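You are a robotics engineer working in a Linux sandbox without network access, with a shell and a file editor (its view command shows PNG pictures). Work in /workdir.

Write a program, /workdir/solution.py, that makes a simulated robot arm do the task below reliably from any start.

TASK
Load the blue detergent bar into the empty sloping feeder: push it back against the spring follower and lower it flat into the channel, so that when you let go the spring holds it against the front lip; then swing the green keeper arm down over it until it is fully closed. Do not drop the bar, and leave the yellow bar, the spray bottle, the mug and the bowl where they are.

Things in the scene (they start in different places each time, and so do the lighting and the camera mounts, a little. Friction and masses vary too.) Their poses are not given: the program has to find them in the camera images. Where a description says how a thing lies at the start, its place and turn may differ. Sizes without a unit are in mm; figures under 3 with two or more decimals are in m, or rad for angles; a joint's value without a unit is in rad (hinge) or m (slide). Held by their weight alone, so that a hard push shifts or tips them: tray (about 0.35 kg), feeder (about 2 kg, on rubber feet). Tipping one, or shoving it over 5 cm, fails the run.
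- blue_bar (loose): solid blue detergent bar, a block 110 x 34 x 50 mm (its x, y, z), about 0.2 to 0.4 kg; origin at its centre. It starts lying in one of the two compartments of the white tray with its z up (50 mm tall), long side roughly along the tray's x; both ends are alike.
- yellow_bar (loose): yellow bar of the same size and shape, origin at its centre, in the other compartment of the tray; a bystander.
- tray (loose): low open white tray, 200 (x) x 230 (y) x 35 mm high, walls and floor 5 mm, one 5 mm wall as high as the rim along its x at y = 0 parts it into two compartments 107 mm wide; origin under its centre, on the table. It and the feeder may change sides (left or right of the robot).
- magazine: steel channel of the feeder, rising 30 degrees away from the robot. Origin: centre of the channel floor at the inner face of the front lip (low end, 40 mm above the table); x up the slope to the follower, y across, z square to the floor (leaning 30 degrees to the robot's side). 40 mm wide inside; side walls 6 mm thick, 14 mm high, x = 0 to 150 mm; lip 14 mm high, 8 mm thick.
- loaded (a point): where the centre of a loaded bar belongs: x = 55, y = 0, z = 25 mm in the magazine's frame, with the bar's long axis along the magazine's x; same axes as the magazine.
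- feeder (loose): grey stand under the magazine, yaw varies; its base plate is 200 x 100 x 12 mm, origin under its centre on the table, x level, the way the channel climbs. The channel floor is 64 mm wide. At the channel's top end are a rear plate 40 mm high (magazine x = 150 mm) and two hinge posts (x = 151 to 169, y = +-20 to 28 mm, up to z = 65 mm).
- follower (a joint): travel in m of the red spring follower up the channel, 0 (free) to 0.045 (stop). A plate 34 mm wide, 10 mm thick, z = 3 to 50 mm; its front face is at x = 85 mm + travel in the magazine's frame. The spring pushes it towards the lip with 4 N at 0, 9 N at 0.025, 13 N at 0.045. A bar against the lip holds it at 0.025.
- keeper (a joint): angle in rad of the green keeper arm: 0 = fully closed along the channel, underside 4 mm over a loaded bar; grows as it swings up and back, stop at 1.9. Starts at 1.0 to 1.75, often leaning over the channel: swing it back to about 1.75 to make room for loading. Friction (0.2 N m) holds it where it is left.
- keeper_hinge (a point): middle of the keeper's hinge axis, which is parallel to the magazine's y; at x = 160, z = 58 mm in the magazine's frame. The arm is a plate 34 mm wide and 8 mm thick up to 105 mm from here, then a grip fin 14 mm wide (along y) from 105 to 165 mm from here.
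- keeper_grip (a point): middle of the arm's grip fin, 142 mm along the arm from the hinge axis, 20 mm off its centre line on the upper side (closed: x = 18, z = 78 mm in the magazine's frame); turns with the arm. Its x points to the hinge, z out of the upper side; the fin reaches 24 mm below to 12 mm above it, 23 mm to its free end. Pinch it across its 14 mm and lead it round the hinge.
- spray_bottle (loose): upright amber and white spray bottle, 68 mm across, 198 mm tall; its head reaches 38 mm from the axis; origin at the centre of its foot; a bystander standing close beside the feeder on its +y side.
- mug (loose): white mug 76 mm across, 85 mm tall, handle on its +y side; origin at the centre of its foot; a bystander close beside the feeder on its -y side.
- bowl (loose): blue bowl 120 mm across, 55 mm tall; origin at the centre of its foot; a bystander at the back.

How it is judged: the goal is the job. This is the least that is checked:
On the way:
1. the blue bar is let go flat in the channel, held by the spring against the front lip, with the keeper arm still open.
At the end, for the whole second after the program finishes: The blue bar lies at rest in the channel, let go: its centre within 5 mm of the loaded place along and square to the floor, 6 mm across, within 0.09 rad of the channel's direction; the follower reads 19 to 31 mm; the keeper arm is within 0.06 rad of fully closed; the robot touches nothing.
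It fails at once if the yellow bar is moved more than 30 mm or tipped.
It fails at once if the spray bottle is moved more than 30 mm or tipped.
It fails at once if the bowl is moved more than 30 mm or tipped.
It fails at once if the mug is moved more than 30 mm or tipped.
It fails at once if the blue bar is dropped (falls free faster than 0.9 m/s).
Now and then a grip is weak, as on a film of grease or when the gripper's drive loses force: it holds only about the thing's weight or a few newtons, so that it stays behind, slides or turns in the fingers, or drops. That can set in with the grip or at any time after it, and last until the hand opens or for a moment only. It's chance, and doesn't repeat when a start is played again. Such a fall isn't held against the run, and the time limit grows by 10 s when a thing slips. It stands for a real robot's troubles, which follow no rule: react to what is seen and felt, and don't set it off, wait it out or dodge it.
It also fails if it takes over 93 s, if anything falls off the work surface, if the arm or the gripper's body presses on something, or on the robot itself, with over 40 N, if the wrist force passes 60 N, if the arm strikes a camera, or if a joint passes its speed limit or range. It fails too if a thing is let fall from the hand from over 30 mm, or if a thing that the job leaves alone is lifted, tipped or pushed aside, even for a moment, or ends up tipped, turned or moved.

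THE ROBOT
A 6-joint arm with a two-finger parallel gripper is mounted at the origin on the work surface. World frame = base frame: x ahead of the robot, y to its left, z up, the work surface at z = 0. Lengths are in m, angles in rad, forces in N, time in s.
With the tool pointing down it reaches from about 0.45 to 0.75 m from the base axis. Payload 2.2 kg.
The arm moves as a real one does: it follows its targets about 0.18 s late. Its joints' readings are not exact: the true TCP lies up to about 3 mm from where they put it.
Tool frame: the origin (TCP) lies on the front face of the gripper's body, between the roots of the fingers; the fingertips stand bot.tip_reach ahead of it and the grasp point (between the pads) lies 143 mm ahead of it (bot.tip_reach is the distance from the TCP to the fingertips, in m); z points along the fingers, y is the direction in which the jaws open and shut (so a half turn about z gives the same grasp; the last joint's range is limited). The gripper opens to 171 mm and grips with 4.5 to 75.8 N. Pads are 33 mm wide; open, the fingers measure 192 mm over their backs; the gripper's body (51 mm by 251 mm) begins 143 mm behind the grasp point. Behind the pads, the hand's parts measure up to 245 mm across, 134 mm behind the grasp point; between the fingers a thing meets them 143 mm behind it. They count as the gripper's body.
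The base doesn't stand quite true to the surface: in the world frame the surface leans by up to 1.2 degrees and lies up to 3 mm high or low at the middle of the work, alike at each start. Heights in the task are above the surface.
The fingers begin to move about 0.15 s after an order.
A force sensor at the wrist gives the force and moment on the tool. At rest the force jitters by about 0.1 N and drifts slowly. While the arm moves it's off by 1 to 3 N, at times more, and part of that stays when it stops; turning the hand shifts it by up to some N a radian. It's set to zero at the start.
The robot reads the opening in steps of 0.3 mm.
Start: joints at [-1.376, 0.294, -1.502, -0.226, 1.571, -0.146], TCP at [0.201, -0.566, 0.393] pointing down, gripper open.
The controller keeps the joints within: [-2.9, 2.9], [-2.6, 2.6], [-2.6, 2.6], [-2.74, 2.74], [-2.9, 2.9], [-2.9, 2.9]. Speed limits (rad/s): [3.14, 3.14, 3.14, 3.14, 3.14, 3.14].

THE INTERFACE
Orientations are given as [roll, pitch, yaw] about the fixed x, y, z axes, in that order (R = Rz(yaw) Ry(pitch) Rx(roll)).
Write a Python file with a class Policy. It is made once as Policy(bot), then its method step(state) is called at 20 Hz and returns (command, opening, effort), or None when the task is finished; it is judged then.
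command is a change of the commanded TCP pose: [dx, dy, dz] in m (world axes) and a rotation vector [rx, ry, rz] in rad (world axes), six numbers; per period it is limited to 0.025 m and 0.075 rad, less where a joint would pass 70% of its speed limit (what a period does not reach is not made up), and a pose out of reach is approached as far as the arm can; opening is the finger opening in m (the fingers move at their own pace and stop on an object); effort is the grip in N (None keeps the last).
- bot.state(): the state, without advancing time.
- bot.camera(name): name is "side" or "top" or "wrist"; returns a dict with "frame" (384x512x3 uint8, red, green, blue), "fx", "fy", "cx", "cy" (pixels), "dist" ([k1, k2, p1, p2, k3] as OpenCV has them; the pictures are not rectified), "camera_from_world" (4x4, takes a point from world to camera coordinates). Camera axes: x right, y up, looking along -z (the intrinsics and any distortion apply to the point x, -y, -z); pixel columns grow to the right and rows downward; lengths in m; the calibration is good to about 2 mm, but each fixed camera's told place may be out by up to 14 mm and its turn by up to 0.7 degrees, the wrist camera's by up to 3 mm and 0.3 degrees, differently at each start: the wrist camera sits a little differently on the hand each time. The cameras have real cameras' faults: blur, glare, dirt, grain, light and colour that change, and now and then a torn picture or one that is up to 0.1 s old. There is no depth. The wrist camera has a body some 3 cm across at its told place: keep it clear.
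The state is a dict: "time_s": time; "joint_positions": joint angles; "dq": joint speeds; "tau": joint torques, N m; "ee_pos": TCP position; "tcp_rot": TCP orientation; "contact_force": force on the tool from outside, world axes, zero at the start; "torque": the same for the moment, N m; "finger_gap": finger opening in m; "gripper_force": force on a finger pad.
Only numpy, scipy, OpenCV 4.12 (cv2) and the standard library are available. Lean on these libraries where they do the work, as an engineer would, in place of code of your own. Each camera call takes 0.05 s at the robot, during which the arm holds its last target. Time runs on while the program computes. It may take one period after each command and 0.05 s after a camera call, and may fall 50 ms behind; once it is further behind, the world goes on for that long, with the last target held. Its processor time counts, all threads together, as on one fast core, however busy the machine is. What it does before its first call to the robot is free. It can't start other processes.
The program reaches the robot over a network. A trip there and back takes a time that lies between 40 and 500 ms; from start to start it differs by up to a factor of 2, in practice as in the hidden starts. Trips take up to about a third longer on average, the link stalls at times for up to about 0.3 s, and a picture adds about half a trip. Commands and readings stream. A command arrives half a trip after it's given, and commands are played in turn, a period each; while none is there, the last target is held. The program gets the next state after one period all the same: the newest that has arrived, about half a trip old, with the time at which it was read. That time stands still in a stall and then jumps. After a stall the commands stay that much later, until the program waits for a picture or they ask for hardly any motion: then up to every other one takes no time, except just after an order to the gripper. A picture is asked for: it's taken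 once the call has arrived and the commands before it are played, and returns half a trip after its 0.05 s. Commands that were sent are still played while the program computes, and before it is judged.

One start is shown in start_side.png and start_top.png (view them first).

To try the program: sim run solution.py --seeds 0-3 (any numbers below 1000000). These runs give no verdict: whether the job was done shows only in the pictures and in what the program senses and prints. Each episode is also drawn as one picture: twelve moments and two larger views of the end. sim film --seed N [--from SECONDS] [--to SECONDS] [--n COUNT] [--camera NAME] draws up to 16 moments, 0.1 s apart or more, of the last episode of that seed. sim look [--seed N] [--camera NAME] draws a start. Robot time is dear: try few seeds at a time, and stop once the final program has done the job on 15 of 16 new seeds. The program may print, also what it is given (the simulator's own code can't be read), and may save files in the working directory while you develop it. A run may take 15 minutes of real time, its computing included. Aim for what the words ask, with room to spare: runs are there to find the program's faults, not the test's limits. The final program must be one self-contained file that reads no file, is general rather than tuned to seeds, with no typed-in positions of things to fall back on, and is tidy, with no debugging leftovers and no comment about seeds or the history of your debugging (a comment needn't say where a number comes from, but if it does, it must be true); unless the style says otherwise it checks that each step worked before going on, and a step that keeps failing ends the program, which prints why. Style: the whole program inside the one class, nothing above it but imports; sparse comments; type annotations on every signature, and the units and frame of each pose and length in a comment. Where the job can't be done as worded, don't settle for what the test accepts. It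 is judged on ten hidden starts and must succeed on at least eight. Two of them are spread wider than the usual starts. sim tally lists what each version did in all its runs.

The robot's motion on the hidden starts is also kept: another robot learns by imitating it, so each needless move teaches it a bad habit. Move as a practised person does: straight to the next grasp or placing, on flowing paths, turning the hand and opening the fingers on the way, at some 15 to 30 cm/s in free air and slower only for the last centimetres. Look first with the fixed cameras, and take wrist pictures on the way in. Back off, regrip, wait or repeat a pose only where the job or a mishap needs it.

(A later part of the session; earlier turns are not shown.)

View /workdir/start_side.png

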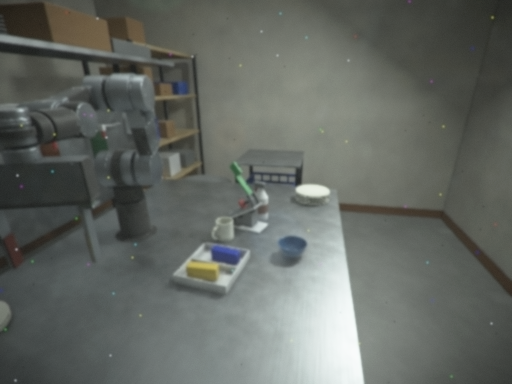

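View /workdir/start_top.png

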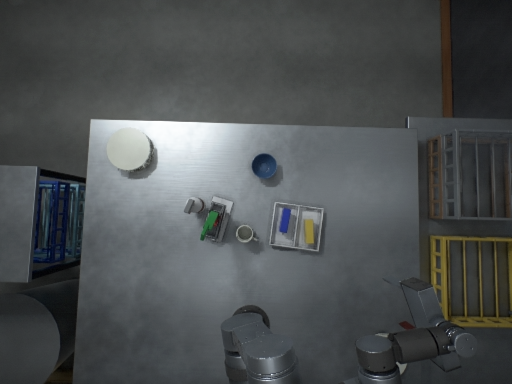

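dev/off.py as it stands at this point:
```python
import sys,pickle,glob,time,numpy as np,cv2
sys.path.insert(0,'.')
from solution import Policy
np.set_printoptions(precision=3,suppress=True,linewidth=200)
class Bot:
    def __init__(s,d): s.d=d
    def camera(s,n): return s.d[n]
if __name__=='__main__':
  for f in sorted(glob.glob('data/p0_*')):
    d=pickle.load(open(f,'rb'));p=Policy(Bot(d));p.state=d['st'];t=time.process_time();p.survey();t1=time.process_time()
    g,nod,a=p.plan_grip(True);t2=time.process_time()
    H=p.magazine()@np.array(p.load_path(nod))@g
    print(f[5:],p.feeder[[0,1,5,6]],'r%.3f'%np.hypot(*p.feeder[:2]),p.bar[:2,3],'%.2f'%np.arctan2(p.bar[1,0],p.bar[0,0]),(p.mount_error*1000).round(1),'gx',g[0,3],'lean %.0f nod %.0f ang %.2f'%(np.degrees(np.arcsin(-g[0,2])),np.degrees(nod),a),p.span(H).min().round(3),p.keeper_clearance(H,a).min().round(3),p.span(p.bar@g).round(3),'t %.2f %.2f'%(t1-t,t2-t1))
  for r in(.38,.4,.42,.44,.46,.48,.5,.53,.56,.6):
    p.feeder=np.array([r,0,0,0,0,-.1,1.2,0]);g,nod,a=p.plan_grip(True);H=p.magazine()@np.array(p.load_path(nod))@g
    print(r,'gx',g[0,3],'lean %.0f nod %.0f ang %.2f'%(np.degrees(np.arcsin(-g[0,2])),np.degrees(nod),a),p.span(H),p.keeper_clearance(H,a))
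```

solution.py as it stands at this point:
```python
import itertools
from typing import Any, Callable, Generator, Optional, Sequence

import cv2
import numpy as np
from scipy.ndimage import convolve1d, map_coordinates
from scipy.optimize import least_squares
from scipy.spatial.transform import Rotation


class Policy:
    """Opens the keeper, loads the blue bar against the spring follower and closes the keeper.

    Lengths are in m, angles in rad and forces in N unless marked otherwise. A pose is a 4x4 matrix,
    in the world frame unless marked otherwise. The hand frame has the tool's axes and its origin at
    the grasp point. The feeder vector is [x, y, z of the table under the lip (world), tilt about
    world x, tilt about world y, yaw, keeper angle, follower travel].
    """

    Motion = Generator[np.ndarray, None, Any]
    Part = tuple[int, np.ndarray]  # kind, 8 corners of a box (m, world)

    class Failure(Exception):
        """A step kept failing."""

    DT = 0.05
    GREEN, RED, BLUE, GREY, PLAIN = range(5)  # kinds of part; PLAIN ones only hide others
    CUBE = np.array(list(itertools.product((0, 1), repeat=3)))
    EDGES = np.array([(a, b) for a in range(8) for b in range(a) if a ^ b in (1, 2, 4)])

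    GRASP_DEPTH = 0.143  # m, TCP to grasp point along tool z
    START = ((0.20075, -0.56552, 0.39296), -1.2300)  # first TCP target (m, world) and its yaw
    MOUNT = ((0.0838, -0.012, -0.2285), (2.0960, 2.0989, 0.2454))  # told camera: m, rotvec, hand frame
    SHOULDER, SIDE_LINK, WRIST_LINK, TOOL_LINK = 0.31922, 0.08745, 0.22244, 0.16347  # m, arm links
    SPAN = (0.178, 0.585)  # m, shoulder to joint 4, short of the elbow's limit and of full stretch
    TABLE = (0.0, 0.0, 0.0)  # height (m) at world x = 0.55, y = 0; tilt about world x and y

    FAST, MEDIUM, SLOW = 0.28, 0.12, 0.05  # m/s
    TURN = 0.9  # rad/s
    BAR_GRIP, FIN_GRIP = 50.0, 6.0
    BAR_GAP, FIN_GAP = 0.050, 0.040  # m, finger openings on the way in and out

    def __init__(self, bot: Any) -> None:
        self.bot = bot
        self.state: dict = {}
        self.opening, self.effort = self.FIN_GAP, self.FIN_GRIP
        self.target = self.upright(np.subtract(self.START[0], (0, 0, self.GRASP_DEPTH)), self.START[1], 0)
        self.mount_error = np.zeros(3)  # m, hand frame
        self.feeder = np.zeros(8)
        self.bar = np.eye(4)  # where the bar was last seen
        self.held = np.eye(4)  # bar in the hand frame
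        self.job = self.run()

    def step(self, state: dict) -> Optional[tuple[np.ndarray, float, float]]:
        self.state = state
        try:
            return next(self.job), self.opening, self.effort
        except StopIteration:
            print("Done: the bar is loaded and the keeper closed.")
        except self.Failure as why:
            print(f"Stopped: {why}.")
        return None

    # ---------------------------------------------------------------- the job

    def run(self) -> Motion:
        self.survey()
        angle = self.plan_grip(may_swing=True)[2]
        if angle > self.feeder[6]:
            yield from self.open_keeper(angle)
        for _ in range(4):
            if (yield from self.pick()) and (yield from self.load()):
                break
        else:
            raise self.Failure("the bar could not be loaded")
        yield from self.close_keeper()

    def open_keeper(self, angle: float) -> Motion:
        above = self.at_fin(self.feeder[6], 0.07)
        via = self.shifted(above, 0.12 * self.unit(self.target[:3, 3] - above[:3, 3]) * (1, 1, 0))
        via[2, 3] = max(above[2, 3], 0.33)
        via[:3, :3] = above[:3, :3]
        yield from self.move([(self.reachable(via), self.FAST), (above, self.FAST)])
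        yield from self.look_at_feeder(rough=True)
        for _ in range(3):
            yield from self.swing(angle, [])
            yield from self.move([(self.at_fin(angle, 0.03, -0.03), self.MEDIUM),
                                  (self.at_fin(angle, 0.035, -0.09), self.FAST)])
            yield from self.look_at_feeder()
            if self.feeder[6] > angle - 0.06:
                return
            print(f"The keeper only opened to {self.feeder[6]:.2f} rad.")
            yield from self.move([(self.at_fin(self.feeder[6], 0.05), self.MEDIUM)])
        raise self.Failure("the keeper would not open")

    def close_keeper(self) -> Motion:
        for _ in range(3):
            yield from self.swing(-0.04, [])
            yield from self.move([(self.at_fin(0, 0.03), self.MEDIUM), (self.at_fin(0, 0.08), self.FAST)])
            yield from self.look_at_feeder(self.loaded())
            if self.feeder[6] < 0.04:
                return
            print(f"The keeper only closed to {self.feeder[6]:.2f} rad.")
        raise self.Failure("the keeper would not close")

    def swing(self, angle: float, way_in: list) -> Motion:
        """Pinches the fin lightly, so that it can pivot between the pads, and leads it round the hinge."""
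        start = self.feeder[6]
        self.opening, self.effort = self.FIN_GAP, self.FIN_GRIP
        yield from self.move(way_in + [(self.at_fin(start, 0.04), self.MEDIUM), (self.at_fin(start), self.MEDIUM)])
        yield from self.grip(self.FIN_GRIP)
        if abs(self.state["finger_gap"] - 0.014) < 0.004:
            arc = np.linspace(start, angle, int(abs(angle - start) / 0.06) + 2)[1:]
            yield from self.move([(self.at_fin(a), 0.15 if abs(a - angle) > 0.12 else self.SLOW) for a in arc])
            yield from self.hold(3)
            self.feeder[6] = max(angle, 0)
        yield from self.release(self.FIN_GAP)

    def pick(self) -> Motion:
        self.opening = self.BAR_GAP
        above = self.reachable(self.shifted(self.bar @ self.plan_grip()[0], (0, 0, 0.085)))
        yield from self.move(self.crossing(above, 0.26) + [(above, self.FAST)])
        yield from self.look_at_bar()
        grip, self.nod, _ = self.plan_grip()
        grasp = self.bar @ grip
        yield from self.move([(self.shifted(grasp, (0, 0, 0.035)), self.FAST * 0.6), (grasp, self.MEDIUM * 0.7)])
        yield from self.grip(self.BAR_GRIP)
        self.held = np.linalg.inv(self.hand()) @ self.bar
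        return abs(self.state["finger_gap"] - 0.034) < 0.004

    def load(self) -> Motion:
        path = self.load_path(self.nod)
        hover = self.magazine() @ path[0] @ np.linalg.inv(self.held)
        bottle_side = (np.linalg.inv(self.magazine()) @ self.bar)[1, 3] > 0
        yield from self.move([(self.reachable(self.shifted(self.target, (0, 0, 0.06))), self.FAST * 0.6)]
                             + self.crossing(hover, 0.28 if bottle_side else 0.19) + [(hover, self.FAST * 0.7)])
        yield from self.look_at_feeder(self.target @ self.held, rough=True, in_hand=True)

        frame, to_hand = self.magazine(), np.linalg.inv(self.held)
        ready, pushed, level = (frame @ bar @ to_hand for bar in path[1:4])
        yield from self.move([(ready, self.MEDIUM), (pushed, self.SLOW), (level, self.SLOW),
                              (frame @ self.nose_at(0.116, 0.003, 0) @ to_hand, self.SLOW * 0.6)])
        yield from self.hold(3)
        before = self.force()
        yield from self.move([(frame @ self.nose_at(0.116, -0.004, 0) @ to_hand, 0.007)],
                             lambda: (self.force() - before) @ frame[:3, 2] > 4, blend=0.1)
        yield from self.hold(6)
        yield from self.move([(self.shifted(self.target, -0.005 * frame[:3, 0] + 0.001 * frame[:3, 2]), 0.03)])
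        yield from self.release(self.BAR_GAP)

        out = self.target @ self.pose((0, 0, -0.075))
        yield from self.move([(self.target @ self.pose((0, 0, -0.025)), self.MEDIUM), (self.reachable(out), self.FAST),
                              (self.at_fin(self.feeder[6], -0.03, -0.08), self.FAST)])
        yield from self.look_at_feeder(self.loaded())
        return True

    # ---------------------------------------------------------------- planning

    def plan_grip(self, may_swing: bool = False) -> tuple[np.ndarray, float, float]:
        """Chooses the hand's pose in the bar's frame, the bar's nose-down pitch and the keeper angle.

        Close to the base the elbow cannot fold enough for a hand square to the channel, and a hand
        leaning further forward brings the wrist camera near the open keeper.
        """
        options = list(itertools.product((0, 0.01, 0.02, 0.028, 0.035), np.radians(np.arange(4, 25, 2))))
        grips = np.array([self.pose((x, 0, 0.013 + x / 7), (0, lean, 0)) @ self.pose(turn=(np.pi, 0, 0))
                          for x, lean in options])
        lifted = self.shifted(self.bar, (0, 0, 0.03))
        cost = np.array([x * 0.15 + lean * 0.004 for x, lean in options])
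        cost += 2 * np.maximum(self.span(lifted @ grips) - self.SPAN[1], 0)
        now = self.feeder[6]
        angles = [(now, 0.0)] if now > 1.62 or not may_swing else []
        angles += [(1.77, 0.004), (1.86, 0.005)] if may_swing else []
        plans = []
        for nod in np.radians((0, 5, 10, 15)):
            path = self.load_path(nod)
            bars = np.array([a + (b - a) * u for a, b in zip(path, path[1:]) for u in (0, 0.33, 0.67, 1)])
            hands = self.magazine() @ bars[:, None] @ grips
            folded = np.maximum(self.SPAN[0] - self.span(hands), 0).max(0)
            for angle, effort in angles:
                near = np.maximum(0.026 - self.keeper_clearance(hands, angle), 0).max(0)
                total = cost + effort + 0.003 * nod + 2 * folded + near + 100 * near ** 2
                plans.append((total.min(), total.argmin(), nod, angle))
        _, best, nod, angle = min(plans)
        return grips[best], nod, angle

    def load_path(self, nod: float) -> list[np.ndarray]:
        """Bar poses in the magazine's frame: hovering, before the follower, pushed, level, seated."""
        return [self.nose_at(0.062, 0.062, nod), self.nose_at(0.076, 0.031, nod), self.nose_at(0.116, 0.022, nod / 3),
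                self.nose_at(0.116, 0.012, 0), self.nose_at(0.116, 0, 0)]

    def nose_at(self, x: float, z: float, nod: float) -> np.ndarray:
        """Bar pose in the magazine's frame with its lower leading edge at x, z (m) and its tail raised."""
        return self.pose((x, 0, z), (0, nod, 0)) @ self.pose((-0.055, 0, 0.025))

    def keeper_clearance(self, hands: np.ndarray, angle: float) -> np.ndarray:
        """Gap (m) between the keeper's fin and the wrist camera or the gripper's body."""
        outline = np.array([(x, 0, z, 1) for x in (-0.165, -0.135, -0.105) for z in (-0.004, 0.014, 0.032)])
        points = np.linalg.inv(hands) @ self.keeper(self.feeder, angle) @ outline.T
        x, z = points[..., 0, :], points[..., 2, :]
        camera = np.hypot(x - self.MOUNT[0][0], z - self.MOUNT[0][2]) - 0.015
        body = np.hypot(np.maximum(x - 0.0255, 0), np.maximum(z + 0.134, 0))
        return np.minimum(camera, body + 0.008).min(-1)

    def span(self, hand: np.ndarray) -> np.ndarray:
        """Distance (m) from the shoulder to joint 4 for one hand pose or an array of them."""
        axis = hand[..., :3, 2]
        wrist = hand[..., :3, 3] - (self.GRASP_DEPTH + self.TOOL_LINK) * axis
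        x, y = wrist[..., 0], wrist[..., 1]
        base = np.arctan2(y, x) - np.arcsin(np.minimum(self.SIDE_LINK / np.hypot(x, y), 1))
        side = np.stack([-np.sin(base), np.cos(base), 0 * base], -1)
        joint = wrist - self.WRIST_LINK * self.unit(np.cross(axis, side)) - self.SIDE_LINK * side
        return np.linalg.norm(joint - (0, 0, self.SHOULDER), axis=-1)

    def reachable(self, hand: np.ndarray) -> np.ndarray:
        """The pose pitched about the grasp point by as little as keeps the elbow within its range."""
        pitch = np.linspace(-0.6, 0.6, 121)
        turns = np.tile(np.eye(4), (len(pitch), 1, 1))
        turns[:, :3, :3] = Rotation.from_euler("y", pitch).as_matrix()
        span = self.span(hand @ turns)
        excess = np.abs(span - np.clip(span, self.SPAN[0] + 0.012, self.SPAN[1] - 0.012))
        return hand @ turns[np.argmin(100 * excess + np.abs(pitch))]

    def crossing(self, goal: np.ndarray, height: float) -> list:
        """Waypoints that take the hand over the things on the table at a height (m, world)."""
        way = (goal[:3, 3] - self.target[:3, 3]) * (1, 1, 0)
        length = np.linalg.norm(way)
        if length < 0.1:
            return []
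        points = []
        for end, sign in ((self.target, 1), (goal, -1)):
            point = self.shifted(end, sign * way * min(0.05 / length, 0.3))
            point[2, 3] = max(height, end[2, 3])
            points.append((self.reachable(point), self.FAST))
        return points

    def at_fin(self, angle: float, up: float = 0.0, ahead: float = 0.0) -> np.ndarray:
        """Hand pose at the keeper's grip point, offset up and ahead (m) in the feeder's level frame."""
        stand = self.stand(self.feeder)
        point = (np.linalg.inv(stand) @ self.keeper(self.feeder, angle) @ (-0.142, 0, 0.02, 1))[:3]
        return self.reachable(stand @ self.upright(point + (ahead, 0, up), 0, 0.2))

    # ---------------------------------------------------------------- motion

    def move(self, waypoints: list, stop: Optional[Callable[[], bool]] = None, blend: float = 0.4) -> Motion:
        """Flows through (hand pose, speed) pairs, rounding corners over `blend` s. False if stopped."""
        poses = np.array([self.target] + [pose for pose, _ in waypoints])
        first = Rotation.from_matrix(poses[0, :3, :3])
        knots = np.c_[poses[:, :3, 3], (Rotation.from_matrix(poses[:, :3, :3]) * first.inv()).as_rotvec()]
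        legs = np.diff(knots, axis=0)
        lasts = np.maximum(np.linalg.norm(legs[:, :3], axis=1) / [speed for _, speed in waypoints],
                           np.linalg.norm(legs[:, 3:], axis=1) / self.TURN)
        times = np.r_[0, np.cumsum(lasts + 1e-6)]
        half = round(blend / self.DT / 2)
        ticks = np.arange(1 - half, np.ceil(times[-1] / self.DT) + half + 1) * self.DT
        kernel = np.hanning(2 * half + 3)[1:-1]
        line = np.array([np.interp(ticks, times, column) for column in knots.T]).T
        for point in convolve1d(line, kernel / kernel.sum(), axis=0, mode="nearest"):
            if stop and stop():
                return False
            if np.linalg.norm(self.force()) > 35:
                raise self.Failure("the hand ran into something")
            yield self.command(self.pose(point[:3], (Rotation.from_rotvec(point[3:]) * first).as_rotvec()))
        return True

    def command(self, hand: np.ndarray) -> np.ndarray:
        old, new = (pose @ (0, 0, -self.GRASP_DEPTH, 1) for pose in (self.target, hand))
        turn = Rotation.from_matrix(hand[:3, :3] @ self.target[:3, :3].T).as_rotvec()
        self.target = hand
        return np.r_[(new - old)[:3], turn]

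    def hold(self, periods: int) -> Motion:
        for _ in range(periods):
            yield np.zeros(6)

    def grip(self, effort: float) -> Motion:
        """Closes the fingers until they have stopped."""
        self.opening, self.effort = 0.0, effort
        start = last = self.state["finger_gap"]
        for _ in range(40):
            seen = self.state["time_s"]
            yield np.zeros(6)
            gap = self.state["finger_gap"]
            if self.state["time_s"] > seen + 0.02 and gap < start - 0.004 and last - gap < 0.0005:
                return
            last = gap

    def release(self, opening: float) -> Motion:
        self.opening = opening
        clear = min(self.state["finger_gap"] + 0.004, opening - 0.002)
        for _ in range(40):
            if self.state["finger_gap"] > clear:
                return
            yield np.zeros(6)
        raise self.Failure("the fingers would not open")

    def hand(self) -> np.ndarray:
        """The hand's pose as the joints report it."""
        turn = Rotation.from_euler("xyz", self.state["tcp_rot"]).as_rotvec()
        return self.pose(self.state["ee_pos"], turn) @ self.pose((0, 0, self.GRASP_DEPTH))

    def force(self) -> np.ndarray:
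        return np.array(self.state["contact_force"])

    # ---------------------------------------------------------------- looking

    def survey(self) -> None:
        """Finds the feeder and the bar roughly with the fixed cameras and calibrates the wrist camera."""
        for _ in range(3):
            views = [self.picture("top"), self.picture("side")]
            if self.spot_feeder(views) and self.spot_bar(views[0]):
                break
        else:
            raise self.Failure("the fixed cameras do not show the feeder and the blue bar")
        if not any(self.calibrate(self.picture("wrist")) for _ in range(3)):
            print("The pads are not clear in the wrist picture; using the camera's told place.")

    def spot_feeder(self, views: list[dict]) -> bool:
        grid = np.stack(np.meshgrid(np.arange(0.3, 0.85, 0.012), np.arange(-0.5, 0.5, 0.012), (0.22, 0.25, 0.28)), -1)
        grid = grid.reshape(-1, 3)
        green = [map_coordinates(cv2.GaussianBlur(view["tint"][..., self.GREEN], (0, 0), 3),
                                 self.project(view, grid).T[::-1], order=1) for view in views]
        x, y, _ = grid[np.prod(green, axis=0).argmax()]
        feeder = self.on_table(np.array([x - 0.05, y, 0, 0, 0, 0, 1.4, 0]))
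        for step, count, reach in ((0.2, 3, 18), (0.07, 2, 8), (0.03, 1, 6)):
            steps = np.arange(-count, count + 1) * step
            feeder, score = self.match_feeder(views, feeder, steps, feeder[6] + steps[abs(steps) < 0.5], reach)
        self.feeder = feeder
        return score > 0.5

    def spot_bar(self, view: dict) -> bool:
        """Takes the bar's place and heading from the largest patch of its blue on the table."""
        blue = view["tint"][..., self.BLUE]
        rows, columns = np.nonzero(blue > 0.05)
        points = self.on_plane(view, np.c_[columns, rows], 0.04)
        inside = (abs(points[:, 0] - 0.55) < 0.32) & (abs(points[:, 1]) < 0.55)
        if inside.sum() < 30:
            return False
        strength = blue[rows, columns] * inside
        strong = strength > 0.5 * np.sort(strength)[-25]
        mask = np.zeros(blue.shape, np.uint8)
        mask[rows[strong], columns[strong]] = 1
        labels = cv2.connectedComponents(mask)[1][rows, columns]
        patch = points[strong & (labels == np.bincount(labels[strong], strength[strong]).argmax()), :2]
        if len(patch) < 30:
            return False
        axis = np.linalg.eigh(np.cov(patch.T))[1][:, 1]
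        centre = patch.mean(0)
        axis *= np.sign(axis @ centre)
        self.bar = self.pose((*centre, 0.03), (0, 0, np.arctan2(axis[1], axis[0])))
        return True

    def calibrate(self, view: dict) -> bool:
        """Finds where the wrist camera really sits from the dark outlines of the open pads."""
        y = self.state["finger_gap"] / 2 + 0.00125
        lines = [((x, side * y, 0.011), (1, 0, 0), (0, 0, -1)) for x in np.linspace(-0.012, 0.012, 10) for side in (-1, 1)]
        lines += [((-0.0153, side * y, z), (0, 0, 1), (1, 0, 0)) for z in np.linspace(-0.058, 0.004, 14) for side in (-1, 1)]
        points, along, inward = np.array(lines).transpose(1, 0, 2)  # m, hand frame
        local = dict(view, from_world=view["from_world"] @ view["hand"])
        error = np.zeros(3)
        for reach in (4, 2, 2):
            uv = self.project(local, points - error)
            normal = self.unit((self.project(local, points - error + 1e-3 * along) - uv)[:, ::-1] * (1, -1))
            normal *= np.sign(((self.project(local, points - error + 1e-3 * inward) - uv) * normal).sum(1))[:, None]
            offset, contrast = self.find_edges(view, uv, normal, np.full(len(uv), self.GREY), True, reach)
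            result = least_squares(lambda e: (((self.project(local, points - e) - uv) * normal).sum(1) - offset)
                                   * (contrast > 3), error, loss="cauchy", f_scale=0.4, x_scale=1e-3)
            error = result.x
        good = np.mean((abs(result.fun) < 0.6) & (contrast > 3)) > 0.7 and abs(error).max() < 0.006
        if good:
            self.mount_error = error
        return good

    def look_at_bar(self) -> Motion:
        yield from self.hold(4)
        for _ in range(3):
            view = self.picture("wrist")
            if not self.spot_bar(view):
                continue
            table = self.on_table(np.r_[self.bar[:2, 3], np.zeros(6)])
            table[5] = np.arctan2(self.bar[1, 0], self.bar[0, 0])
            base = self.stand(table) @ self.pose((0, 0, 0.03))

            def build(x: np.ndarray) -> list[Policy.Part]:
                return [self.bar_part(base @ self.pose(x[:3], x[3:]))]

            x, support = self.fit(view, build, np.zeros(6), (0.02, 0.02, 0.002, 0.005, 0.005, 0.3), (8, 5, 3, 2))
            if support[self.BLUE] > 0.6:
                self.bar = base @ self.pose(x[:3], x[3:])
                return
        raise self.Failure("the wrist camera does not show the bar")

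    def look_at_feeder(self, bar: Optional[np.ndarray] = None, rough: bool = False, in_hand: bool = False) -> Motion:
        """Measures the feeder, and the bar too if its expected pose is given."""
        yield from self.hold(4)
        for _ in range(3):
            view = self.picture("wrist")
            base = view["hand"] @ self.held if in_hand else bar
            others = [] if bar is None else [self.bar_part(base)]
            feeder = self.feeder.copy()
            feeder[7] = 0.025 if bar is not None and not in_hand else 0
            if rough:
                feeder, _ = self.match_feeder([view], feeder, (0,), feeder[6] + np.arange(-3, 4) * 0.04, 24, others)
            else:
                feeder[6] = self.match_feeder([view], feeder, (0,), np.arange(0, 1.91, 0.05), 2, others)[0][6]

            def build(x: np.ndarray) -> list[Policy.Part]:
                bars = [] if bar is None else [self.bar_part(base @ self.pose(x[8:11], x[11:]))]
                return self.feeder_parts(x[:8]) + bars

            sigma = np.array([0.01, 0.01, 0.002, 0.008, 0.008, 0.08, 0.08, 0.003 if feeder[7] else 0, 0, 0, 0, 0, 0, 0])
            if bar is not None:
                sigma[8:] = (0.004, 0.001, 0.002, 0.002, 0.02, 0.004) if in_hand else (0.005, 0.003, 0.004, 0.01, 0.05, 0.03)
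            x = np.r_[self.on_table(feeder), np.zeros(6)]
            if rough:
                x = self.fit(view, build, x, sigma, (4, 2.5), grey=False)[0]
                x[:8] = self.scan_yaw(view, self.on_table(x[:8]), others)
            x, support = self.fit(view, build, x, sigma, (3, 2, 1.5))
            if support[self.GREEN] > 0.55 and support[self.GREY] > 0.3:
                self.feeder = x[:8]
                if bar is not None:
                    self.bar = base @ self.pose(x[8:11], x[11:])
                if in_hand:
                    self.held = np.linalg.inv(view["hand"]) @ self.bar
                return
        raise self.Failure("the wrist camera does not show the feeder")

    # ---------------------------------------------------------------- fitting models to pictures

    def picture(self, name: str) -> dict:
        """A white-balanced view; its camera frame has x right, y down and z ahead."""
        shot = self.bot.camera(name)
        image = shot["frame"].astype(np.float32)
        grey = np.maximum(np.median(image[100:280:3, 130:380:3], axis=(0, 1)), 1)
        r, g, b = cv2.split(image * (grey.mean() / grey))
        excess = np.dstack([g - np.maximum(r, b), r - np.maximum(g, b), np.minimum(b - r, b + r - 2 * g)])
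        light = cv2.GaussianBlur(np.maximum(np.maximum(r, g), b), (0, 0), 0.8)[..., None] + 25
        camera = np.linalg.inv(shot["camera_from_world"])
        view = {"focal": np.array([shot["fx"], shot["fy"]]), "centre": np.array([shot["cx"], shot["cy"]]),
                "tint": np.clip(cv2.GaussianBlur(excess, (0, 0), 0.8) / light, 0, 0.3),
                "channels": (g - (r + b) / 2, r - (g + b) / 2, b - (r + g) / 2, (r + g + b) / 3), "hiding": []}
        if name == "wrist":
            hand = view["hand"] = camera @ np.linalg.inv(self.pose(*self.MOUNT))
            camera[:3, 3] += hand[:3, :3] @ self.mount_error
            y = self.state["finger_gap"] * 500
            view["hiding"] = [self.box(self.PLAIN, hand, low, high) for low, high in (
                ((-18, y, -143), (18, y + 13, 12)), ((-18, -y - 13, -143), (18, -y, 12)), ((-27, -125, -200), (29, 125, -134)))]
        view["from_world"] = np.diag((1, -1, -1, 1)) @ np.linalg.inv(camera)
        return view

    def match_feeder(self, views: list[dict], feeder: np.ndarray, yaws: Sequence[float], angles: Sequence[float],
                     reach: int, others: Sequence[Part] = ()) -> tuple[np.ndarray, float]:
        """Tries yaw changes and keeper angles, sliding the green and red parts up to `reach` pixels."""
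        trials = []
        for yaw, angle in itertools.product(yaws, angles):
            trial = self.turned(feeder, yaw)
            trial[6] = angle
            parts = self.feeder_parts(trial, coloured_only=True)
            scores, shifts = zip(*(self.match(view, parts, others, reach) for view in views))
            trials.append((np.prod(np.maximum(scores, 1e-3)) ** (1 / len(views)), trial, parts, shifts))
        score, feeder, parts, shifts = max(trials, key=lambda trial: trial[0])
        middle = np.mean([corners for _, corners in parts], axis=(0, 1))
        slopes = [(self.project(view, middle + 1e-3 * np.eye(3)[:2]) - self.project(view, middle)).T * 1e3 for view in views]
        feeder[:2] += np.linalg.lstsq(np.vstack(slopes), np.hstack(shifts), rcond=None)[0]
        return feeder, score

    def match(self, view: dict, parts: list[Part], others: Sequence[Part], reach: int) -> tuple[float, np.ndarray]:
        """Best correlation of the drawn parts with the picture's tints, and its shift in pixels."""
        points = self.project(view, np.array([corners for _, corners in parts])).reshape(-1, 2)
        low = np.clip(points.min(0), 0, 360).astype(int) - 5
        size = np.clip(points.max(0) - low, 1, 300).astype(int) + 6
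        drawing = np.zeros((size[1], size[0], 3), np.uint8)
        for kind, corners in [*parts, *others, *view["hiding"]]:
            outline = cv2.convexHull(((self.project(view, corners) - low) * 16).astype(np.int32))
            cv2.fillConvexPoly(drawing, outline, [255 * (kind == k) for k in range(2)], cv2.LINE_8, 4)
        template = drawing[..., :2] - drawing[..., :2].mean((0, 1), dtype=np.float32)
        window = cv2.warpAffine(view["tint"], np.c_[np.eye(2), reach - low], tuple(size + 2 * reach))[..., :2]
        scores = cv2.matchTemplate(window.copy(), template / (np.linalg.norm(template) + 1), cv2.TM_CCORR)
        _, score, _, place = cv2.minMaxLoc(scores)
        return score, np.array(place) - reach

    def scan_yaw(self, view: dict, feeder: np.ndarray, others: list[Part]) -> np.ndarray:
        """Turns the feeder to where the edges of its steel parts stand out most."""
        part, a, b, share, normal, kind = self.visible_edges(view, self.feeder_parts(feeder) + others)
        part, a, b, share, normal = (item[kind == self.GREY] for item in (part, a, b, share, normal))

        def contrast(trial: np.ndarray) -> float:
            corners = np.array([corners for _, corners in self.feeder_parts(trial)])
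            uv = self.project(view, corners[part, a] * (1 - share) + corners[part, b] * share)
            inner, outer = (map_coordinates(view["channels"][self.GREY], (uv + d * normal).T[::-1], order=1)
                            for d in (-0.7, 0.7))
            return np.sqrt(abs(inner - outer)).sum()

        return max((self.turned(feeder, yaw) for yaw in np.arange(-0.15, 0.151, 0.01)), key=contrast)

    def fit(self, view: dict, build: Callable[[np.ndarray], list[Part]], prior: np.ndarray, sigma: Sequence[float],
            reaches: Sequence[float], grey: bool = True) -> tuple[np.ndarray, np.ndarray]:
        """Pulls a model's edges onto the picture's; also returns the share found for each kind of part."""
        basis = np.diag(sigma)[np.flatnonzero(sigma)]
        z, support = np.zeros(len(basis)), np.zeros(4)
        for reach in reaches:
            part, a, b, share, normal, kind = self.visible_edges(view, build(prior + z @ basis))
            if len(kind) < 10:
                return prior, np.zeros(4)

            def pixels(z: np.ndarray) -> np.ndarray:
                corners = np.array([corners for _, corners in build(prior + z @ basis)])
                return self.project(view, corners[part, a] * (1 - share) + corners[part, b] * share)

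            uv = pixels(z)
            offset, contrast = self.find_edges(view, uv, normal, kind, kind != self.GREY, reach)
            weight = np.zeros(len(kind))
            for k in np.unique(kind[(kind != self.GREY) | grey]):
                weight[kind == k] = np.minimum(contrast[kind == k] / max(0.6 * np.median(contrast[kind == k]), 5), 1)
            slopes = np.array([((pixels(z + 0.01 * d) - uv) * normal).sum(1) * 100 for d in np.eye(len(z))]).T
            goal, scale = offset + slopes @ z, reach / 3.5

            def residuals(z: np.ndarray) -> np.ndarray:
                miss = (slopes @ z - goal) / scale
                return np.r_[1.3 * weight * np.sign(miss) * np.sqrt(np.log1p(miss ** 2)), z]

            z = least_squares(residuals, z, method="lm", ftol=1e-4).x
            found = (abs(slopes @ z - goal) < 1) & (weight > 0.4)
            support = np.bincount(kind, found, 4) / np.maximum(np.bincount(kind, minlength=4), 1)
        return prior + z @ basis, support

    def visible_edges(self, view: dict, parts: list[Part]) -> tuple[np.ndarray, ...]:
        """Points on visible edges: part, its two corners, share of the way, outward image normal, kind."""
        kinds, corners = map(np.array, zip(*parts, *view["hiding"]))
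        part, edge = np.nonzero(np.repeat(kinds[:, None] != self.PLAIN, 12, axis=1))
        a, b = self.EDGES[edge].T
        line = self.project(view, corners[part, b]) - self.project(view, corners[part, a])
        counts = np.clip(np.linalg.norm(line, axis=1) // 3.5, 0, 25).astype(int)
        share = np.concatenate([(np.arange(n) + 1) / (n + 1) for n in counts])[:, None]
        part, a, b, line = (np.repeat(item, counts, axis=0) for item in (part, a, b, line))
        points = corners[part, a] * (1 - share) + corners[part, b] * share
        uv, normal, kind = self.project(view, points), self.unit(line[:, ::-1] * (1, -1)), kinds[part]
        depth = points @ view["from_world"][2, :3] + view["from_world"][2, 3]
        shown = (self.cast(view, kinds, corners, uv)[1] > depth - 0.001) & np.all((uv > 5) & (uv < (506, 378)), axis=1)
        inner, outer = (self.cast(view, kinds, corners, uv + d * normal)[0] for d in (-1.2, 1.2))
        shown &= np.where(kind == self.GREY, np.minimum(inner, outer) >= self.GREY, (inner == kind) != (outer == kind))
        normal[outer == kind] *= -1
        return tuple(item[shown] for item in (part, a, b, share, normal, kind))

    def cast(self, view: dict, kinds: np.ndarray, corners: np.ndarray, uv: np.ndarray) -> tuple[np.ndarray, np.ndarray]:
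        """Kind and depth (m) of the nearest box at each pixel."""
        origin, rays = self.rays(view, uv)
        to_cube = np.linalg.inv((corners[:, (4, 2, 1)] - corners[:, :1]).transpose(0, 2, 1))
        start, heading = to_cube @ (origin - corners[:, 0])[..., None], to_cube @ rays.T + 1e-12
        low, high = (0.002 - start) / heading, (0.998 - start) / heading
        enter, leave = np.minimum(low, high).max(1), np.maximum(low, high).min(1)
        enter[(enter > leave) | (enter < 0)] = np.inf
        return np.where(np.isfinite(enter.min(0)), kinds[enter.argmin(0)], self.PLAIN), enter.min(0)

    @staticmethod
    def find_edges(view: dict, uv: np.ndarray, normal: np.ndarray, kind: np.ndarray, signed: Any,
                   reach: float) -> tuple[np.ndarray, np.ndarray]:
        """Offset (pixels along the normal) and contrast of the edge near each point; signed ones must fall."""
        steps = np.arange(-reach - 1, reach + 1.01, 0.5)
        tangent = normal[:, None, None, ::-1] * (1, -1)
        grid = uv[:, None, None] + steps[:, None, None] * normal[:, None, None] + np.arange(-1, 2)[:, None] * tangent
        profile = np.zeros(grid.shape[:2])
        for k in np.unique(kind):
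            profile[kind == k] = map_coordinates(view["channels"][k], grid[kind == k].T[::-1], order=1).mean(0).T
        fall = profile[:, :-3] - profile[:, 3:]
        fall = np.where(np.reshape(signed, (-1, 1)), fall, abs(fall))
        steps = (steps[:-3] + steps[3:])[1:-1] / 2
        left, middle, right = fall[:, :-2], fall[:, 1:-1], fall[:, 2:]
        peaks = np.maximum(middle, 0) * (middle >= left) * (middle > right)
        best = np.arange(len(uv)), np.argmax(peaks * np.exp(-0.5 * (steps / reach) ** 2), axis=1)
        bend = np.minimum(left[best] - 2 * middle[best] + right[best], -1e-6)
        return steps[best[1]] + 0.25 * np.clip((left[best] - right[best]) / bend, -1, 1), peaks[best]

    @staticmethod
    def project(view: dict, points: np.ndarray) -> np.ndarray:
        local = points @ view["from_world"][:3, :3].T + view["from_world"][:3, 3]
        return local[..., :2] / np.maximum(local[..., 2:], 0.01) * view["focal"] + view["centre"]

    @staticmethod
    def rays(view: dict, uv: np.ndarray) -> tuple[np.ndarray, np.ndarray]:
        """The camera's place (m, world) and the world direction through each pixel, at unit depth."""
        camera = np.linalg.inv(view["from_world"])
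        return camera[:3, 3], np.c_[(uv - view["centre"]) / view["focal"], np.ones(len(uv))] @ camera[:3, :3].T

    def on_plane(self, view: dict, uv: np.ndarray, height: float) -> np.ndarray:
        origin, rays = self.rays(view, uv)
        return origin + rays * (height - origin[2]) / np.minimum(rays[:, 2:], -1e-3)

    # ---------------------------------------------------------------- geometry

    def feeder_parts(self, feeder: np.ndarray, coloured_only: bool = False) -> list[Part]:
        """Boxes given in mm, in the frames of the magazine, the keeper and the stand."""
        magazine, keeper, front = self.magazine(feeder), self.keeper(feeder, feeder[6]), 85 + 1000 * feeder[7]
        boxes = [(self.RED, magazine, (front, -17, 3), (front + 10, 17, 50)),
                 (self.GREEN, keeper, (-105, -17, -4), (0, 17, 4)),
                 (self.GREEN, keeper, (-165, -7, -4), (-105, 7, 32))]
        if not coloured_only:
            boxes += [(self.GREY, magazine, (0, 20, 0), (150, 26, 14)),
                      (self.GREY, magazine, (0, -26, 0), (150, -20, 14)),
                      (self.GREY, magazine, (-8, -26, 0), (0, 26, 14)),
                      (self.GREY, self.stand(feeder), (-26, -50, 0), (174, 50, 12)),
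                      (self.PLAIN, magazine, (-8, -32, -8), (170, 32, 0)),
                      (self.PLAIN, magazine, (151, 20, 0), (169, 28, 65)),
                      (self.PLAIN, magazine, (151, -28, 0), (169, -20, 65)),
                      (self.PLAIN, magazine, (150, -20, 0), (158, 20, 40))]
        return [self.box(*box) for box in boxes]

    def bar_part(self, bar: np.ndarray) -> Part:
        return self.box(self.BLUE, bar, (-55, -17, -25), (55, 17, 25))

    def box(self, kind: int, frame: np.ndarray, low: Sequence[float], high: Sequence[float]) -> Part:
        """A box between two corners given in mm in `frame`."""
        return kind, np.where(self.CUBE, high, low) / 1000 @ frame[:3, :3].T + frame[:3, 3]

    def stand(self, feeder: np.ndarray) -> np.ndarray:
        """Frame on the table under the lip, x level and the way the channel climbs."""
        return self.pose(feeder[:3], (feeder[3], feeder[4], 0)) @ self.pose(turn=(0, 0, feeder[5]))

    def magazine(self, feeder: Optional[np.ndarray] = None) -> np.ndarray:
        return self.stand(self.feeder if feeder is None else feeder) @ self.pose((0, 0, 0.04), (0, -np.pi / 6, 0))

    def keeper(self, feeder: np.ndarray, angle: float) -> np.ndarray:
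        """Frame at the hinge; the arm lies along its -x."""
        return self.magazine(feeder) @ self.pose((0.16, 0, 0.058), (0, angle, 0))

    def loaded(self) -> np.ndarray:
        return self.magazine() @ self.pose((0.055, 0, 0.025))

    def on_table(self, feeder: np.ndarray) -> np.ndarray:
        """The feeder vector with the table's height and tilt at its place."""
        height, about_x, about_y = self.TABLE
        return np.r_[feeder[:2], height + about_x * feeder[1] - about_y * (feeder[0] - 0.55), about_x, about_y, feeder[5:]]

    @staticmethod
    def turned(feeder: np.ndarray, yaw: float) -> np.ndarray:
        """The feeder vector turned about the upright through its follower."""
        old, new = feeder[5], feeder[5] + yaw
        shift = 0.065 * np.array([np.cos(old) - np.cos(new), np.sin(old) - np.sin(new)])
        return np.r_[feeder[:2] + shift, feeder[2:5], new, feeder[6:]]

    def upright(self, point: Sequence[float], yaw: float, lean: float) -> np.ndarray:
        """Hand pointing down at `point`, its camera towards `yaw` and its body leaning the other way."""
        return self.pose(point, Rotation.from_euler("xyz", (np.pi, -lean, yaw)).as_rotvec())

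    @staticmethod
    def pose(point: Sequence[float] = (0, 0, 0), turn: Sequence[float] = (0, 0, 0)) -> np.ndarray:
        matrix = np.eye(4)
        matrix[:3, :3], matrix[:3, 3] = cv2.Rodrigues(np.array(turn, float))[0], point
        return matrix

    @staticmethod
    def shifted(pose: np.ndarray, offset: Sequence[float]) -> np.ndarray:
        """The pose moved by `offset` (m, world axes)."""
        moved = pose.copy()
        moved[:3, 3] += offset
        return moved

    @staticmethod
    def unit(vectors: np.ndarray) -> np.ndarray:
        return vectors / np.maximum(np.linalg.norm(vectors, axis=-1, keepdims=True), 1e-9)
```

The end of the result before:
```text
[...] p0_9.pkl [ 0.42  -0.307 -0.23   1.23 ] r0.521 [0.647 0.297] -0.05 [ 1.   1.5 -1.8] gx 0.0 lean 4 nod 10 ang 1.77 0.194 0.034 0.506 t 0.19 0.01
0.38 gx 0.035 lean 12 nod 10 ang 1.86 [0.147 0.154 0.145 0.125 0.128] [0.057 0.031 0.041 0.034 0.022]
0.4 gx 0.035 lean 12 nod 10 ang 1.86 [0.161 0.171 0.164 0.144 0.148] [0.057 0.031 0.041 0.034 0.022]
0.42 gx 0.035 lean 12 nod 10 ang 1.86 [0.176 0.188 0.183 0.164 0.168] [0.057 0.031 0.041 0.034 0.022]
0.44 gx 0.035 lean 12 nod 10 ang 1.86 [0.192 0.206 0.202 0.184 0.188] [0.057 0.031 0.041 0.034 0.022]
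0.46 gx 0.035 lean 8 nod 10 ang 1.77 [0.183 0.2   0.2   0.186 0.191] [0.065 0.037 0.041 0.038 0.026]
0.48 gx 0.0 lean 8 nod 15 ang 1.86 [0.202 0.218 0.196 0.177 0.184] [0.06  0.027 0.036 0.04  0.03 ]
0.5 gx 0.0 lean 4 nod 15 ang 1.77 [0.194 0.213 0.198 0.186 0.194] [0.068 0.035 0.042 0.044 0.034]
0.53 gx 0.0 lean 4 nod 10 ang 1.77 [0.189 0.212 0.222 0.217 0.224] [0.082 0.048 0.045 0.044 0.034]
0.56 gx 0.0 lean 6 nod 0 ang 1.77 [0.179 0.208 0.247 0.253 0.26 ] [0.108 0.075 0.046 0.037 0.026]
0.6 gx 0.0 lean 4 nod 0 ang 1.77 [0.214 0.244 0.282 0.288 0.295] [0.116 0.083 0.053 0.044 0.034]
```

```bash
cd /workdir; python3 - <<'E'
s=open('solution.py').read()
s=s.replace("2 * folded + near + 100 * near ** 2","folded + 400 * folded ** 2 + near + 100 * near ** 2")
s=s.replace("""        for step, count, reach in ((0.2, 3, 18), (0.07, 2, 8), (0.03, 1, 6)):
            steps = np.arange(-count, count + 1) * step
            feeder, score = self.match_feeder(views, feeder, steps, feeder[6] + steps[abs(steps) < 0.5], reach)
        self.feeder = feeder
""","""        steps = np.arange(-2, 3)
        feeder, _ = self.match_feeder(views, feeder, np.arange(-3, 4) * 0.2, feeder[6] + 0.2 * steps, 18)
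        feeder, _ = self.match_feeder(views, feeder, 0.07 * steps, feeder[6] + 0.07 * steps, 8)
        feeder, _ = self.match_feeder(views[:1], feeder, (0,), (feeder[6],), 8)
        feeder = self.scan_yaw(views[0], feeder, [], 0.3)
        self.feeder, score = self.match_feeder(views, feeder, (0,), feeder[6] + 0.03 * steps, 8)
""")
s=s.replace("others: list[Part]) -> np.ndarray:","others: list[Part], reach: float) -> np.ndarray:").replace("np.arange(-0.15, 0.151, 0.01)","np.linspace(-reach, reach, 31)").replace("self.on_table(x[:8]), others)","self.on_table(x[:8]), others, 0.18)")
open('solution.py','w').write(s)
E
OMP_NUM_THREADS=1 python3 dev/off.py
cat > dev/wrap.py <<'E'

Base=Policy
import pickle,os,time
class Rec:
    def __init__(s,bot,p): s.bot=bot;s.p=p;s.tip_reach=bot.tip_reach
    def camera(s,n):
        c=s.bot.camera(n); p=s.p
        p.pics.append(dict(name=n,shot=c,state=p.state,feeder=p.feeder.copy(),bar=p.bar.copy(),held=p.held.copy(),me=p.mount_error.copy(),i=len(p.log),fits=[],ctx=p.ctx)); return c
    def state(s): return s.bot.state()
class Policy(Base):
    def __init__(s,bot):
        s.log=[];s.pics=[];s.ctx=None
        super().__init__(Rec(bot,s))
    def where(s):
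        g=s.job;n=[]
        while g is not None and g.gi_frame is not None: n.append('%s:%d'%(g.gi_code.co_name,g.gi_frame.f_lineno));g=g.gi_yieldfrom
        return n
    def fit(s,view,build,*a,**k):
        x,sup=super().fit(view,build,*a,**k); s.pics[-1]['fits'].append((x,sup,build(x),view['from_world'],view['hiding'])); return x,sup
    def look_at_feeder(s,*a,**k):
        s.ctx=('look_at_feeder',a,k)
        r=yield from super().look_at_feeder(*a,**k)
        x,sup=s.pics[-1]['fits'][-1][:2]
        print('%.1f feeder'%s.state['time_s'],(x[:3]*1000).round(1),x[3:7].round(3),(x[7:11]*1000).round(1),x[11:].round(3),sup.round(2)); return r
    def look_at_bar(s,*a,**k):
        s.ctx=('look_at_bar',a,k)
        r=yield from super().look_at_bar(*a,**k)
        x,sup=s.pics[-1]['fits'][-1][:2] if s.pics[-1]['fits'] else (np.zeros(6),np.zeros(4))
        print('%.1f bar'%s.state['time_s'],(s.bar[:3,3]*1000).round(1),x.round(3),sup.round(2)); return r
    def step(s,st):
        np.set_printoptions(suppress=True,linewidth=200)
        try: r=super().step(st)
        except Exception:
            import traceback;traceback.print_exc();r=None
        s.log.append(dict(st,target=s.target.copy(),opening=s.opening,effort=s.effort,where=s.where(),mag=s.magazine(),held=s.held.copy()))
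        if r is None:
            k=len([f for f in os.listdir('data') if f.startswith('r')])
            pickle.dump((s.log,s.pics),open('data/r%03d.pkl'%k,'wb'));print('saved',k,'q3 %.2f %.2f'%(min(l['joint_positions'][2] for l in s.log),max(l['joint_positions'][2] for l in s.log)))
        return r
E
cat > dev/go.sh <<'E'
cd /workdir; cat solution.py dev/wrap.py $2 > dev/run.py; sim run dev/run.py --seeds $1
E
sh dev/go.sh 0
```

```text
p0_0.pkl [ 0.485 -0.129 -0.35   1.56 ] r0.502 [0.63  0.213] -0.10 [ 1.1 -1.3  0.4] gx 0.0 lean 4 nod 15 ang 1.77 0.188 0.034 0.459 t 0.18 0.01
p0_1.pkl [0.475 0.265 0.02  0.97 ] r0.544 [ 0.528 -0.216] -0.19 [-0.5 -0.4  1.1] gx 0.0 lean 4 nod 0 ang 1.77 0.182 0.034 0.365 t 0.16 0.01
p0_10.pkl [0.423 0.228 0.17  1.67 ] r0.480 [ 0.528 -0.066] -0.25 [-0.6 -2.   0.3] gx 0.02 lean 4 nod 15 ang 1.67 0.185 0.026 0.348 t 0.16 0.01
p0_11.pkl [ 0.367 -0.237 -0.4    1.64 ] r0.437 [0.379 0.407] 0.17 [ 1.6 -1.5  0.2] gx 0.035 lean 12 nod 10 ang 1.86 0.181 0.022 0.419 t 0.17 0.01
p0_2.pkl [ 0.448 -0.218 -0.31   1.07 ] r0.498 [0.594 0.397] 0.11 [ 1.8 -1.1 -0.8] gx 0.0 lean 4 nod 15 ang 1.77 0.181 0.034 0.508 t 0.17 0.01
p0_3.pkl [0.528 0.244 0.31  1.16 ] r0.581 [ 0.572 -0.062] 0.07 [0.8 1.4 0.1] gx 0.0 lean 4 nod 0 ang 1.77 0.196 0.034 0.37 t 0.17 0.01
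p0_4.pkl [ 0.467 -0.281 -0.29   1.26 ] r0.545 [0.556 0.224] -0.09 [-1.6 -0.5 -2.3] gx 0.0 lean 4 nod 5 ang 1.77 0.181 0.034 0.392 t 0.18 0.01
p0_5.pkl [ 0.383  0.316 -0.18   1.64 ] r0.497 [ 0.559 -0.297] -0.49 [-2.7 -1.2 -1.3] gx 0.02 lean 4 nod 0 ang 1.64 0.192 0.027 0.449 t 0.17 0.01
p0_6.pkl [ 0.489 -0.124 -0.09   1.12 ] r0.504 [0.564 0.372] 0.04 [-0.2 -1.4  1.8] gx 0.0 lean 4 nod 15 ang 1.77 0.187 0.034 0.468 t 0.17 0.01
p0_7.pkl [ 0.374  0.242 -0.2    1.47 ] r0.445 [ 0.46  -0.348] 0.07 [-0.3 -0.   0.4] gx 0.035 lean 6 nod 10 ang 1.77 0.181 0.028 0.404 t 0.15 0.01
p0_8.pkl [ 0.425 -0.236  0.24   1.47 ] r0.486 [0.458 0.123] -0.58 [0.4 0.5 1.1] gx 0.0 lean 6 nod 5 ang 1.77 0.181 0.026 0.271 t 0.16 0.01
p0_9.pkl [ 0.424 -0.304 -0.24   1.17 ] r0.522 [0.647 0.297] -0.05 [ 1.   1.5 -1.8] gx 0.0 lean 4 nod 10 ang 1.77 0.193 0.034 0.506 t 0.17 0.01
0.38 gx 0.035 lean 20 nod 10 ang 1.86 [0.199 0.207 0.197 0.173 0.174] [0.039 0.014 0.019 0.022 0.012]
0.4 gx 0.035 lean 18 nod 10 ang 1.86 [0.201 0.21  0.201 0.179 0.181] [0.044 0.018 0.025 0.025 0.014]
0.42 gx 0.035 lean 14 nod 10 ang 1.86 [0.189 0.201 0.195 0.175 0.178] [0.052 0.026 0.037 0.031 0.019]
0.44 gx 0.035 lean 12 nod 10 ang 1.86 [0.192 0.206 0.202 0.184 0.188] [0.057 0.031 0.041 0.034 0.022]
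0.46 gx 0.035 lean 8 nod 10 ang 1.77 [0.183 0.2   0.2   0.186 0.191] [0.065 0.037 0.041 0.038 0.026]
0.48 gx 0.0 lean 8 nod 15 ang 1.86 [0.202 0.218 0.196 0.177 0.184] [0.06  0.027 0.036 0.04  0.03 ]
0.5 gx 0.0 lean 4 nod 15 ang 1.77 [0.194 0.213 0.198 0.186 0.194] [0.068 0.035 0.042 0.044 0.034]
0.53 gx 0.0 lean 4 nod 10 ang 1.77 [0.189 0.212 0.222 0.217 0.224] [0.082 0.048 0.045 0.044 0.034]
0.56 gx 0.0 lean 6 nod 0 ang 1.77 [0.179 0.208 0.247 0.253 0.26 ] [0.108 0.075 0.046 0.037 0.026]
0.6 gx 0.0 lean 4 nod 0 ang 1.77 [0.214 0.244 0.282 0.288 0.295] [0.116 0.083 0.053 0.044 0.034]
seed 0: stopped at 26.34 s: the force at the wrist passed 60 N (26.34 s, 0.17 s of it while the program computed)
  peaks (forces smoothed over 0.04 s; joint_speed as a share of its limit): {'wrist_N': 67.42, 'joint_speed': 0.69}
  printed:
    3.2 feeder [ 488.4 -130.9   -4.6] [-0.011 -0.018 -0.338  1.515] [0. 0. 0. 0.] [0. 0. 0.] [1.   0.   0.   0.88]
    7.6 feeder [ 489.2 -131.2   -3.2] [-0.011 -0.012 -0.341  1.743] [0. 0. 0. 0.] [0. 0. 0.] [0.68 0.89 0.   0.92]
    10.1 bar [621.6 209.7  23.7] [-0.     0.    -0.006  0.001  0.     0.017] [0.   0.   0.81 0.  ]
    15.3 feeder [ 488.9 -132.    -2.1] [-0.007 -0.01  -0.337  1.765] [ 0.  -1.5  0.3 -3.7] [-0.    -0.005 -0.002] [0.88 0.9  0.89 0.72]
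    20.8 feeder [ 489.3 -129.6   -2. ] [-0.003 -0.002 -0.356  1.774] [23.6 -0.7  0.1  1.1] [0.    0.002 0.   ] [0.6  0.83 1.   0.87]
seed 0 drawn, picture: /workdir/pics/film_14_0.png
1 run
```

View /workdir/pics/film_14_0.png

```bash
cd /workdir; ls data; sim film --seed 0 --from 20 --to 26.3 --n 16 --camera side
```

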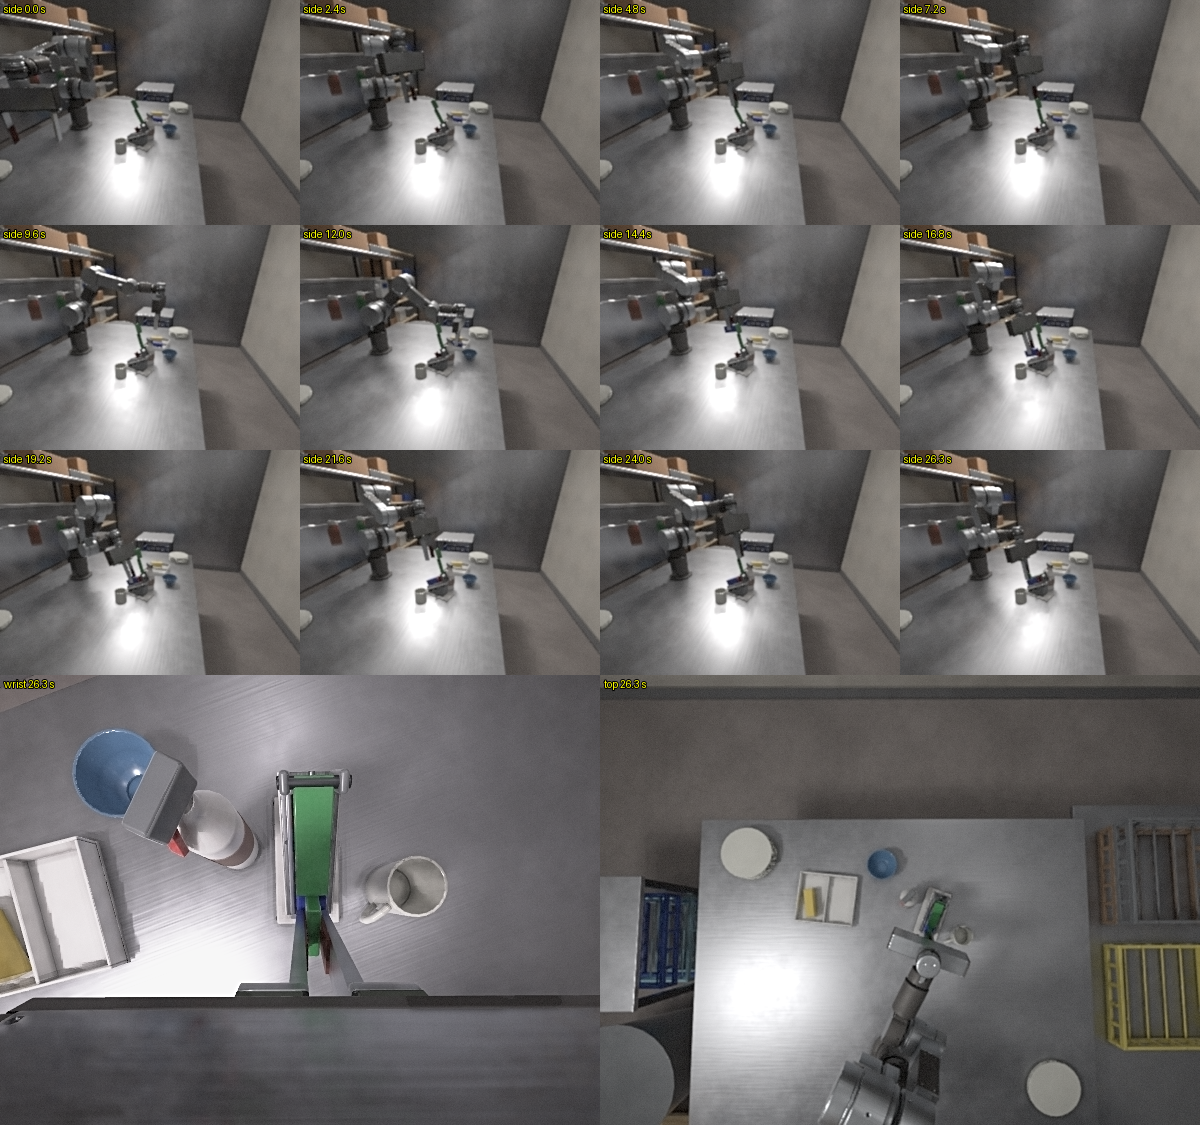

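```text
p0_0.pkl
p0_1.pkl
p0_10.pkl
p0_11.pkl
p0_2.pkl
p0_3.pkl
p0_4.pkl
p0_5.pkl
p0_6.pkl
p0_7.pkl
p0_8.pkl
p0_9.pkl
p1_0.pkl
picture: /workdir/pics/part_0_0.png
```

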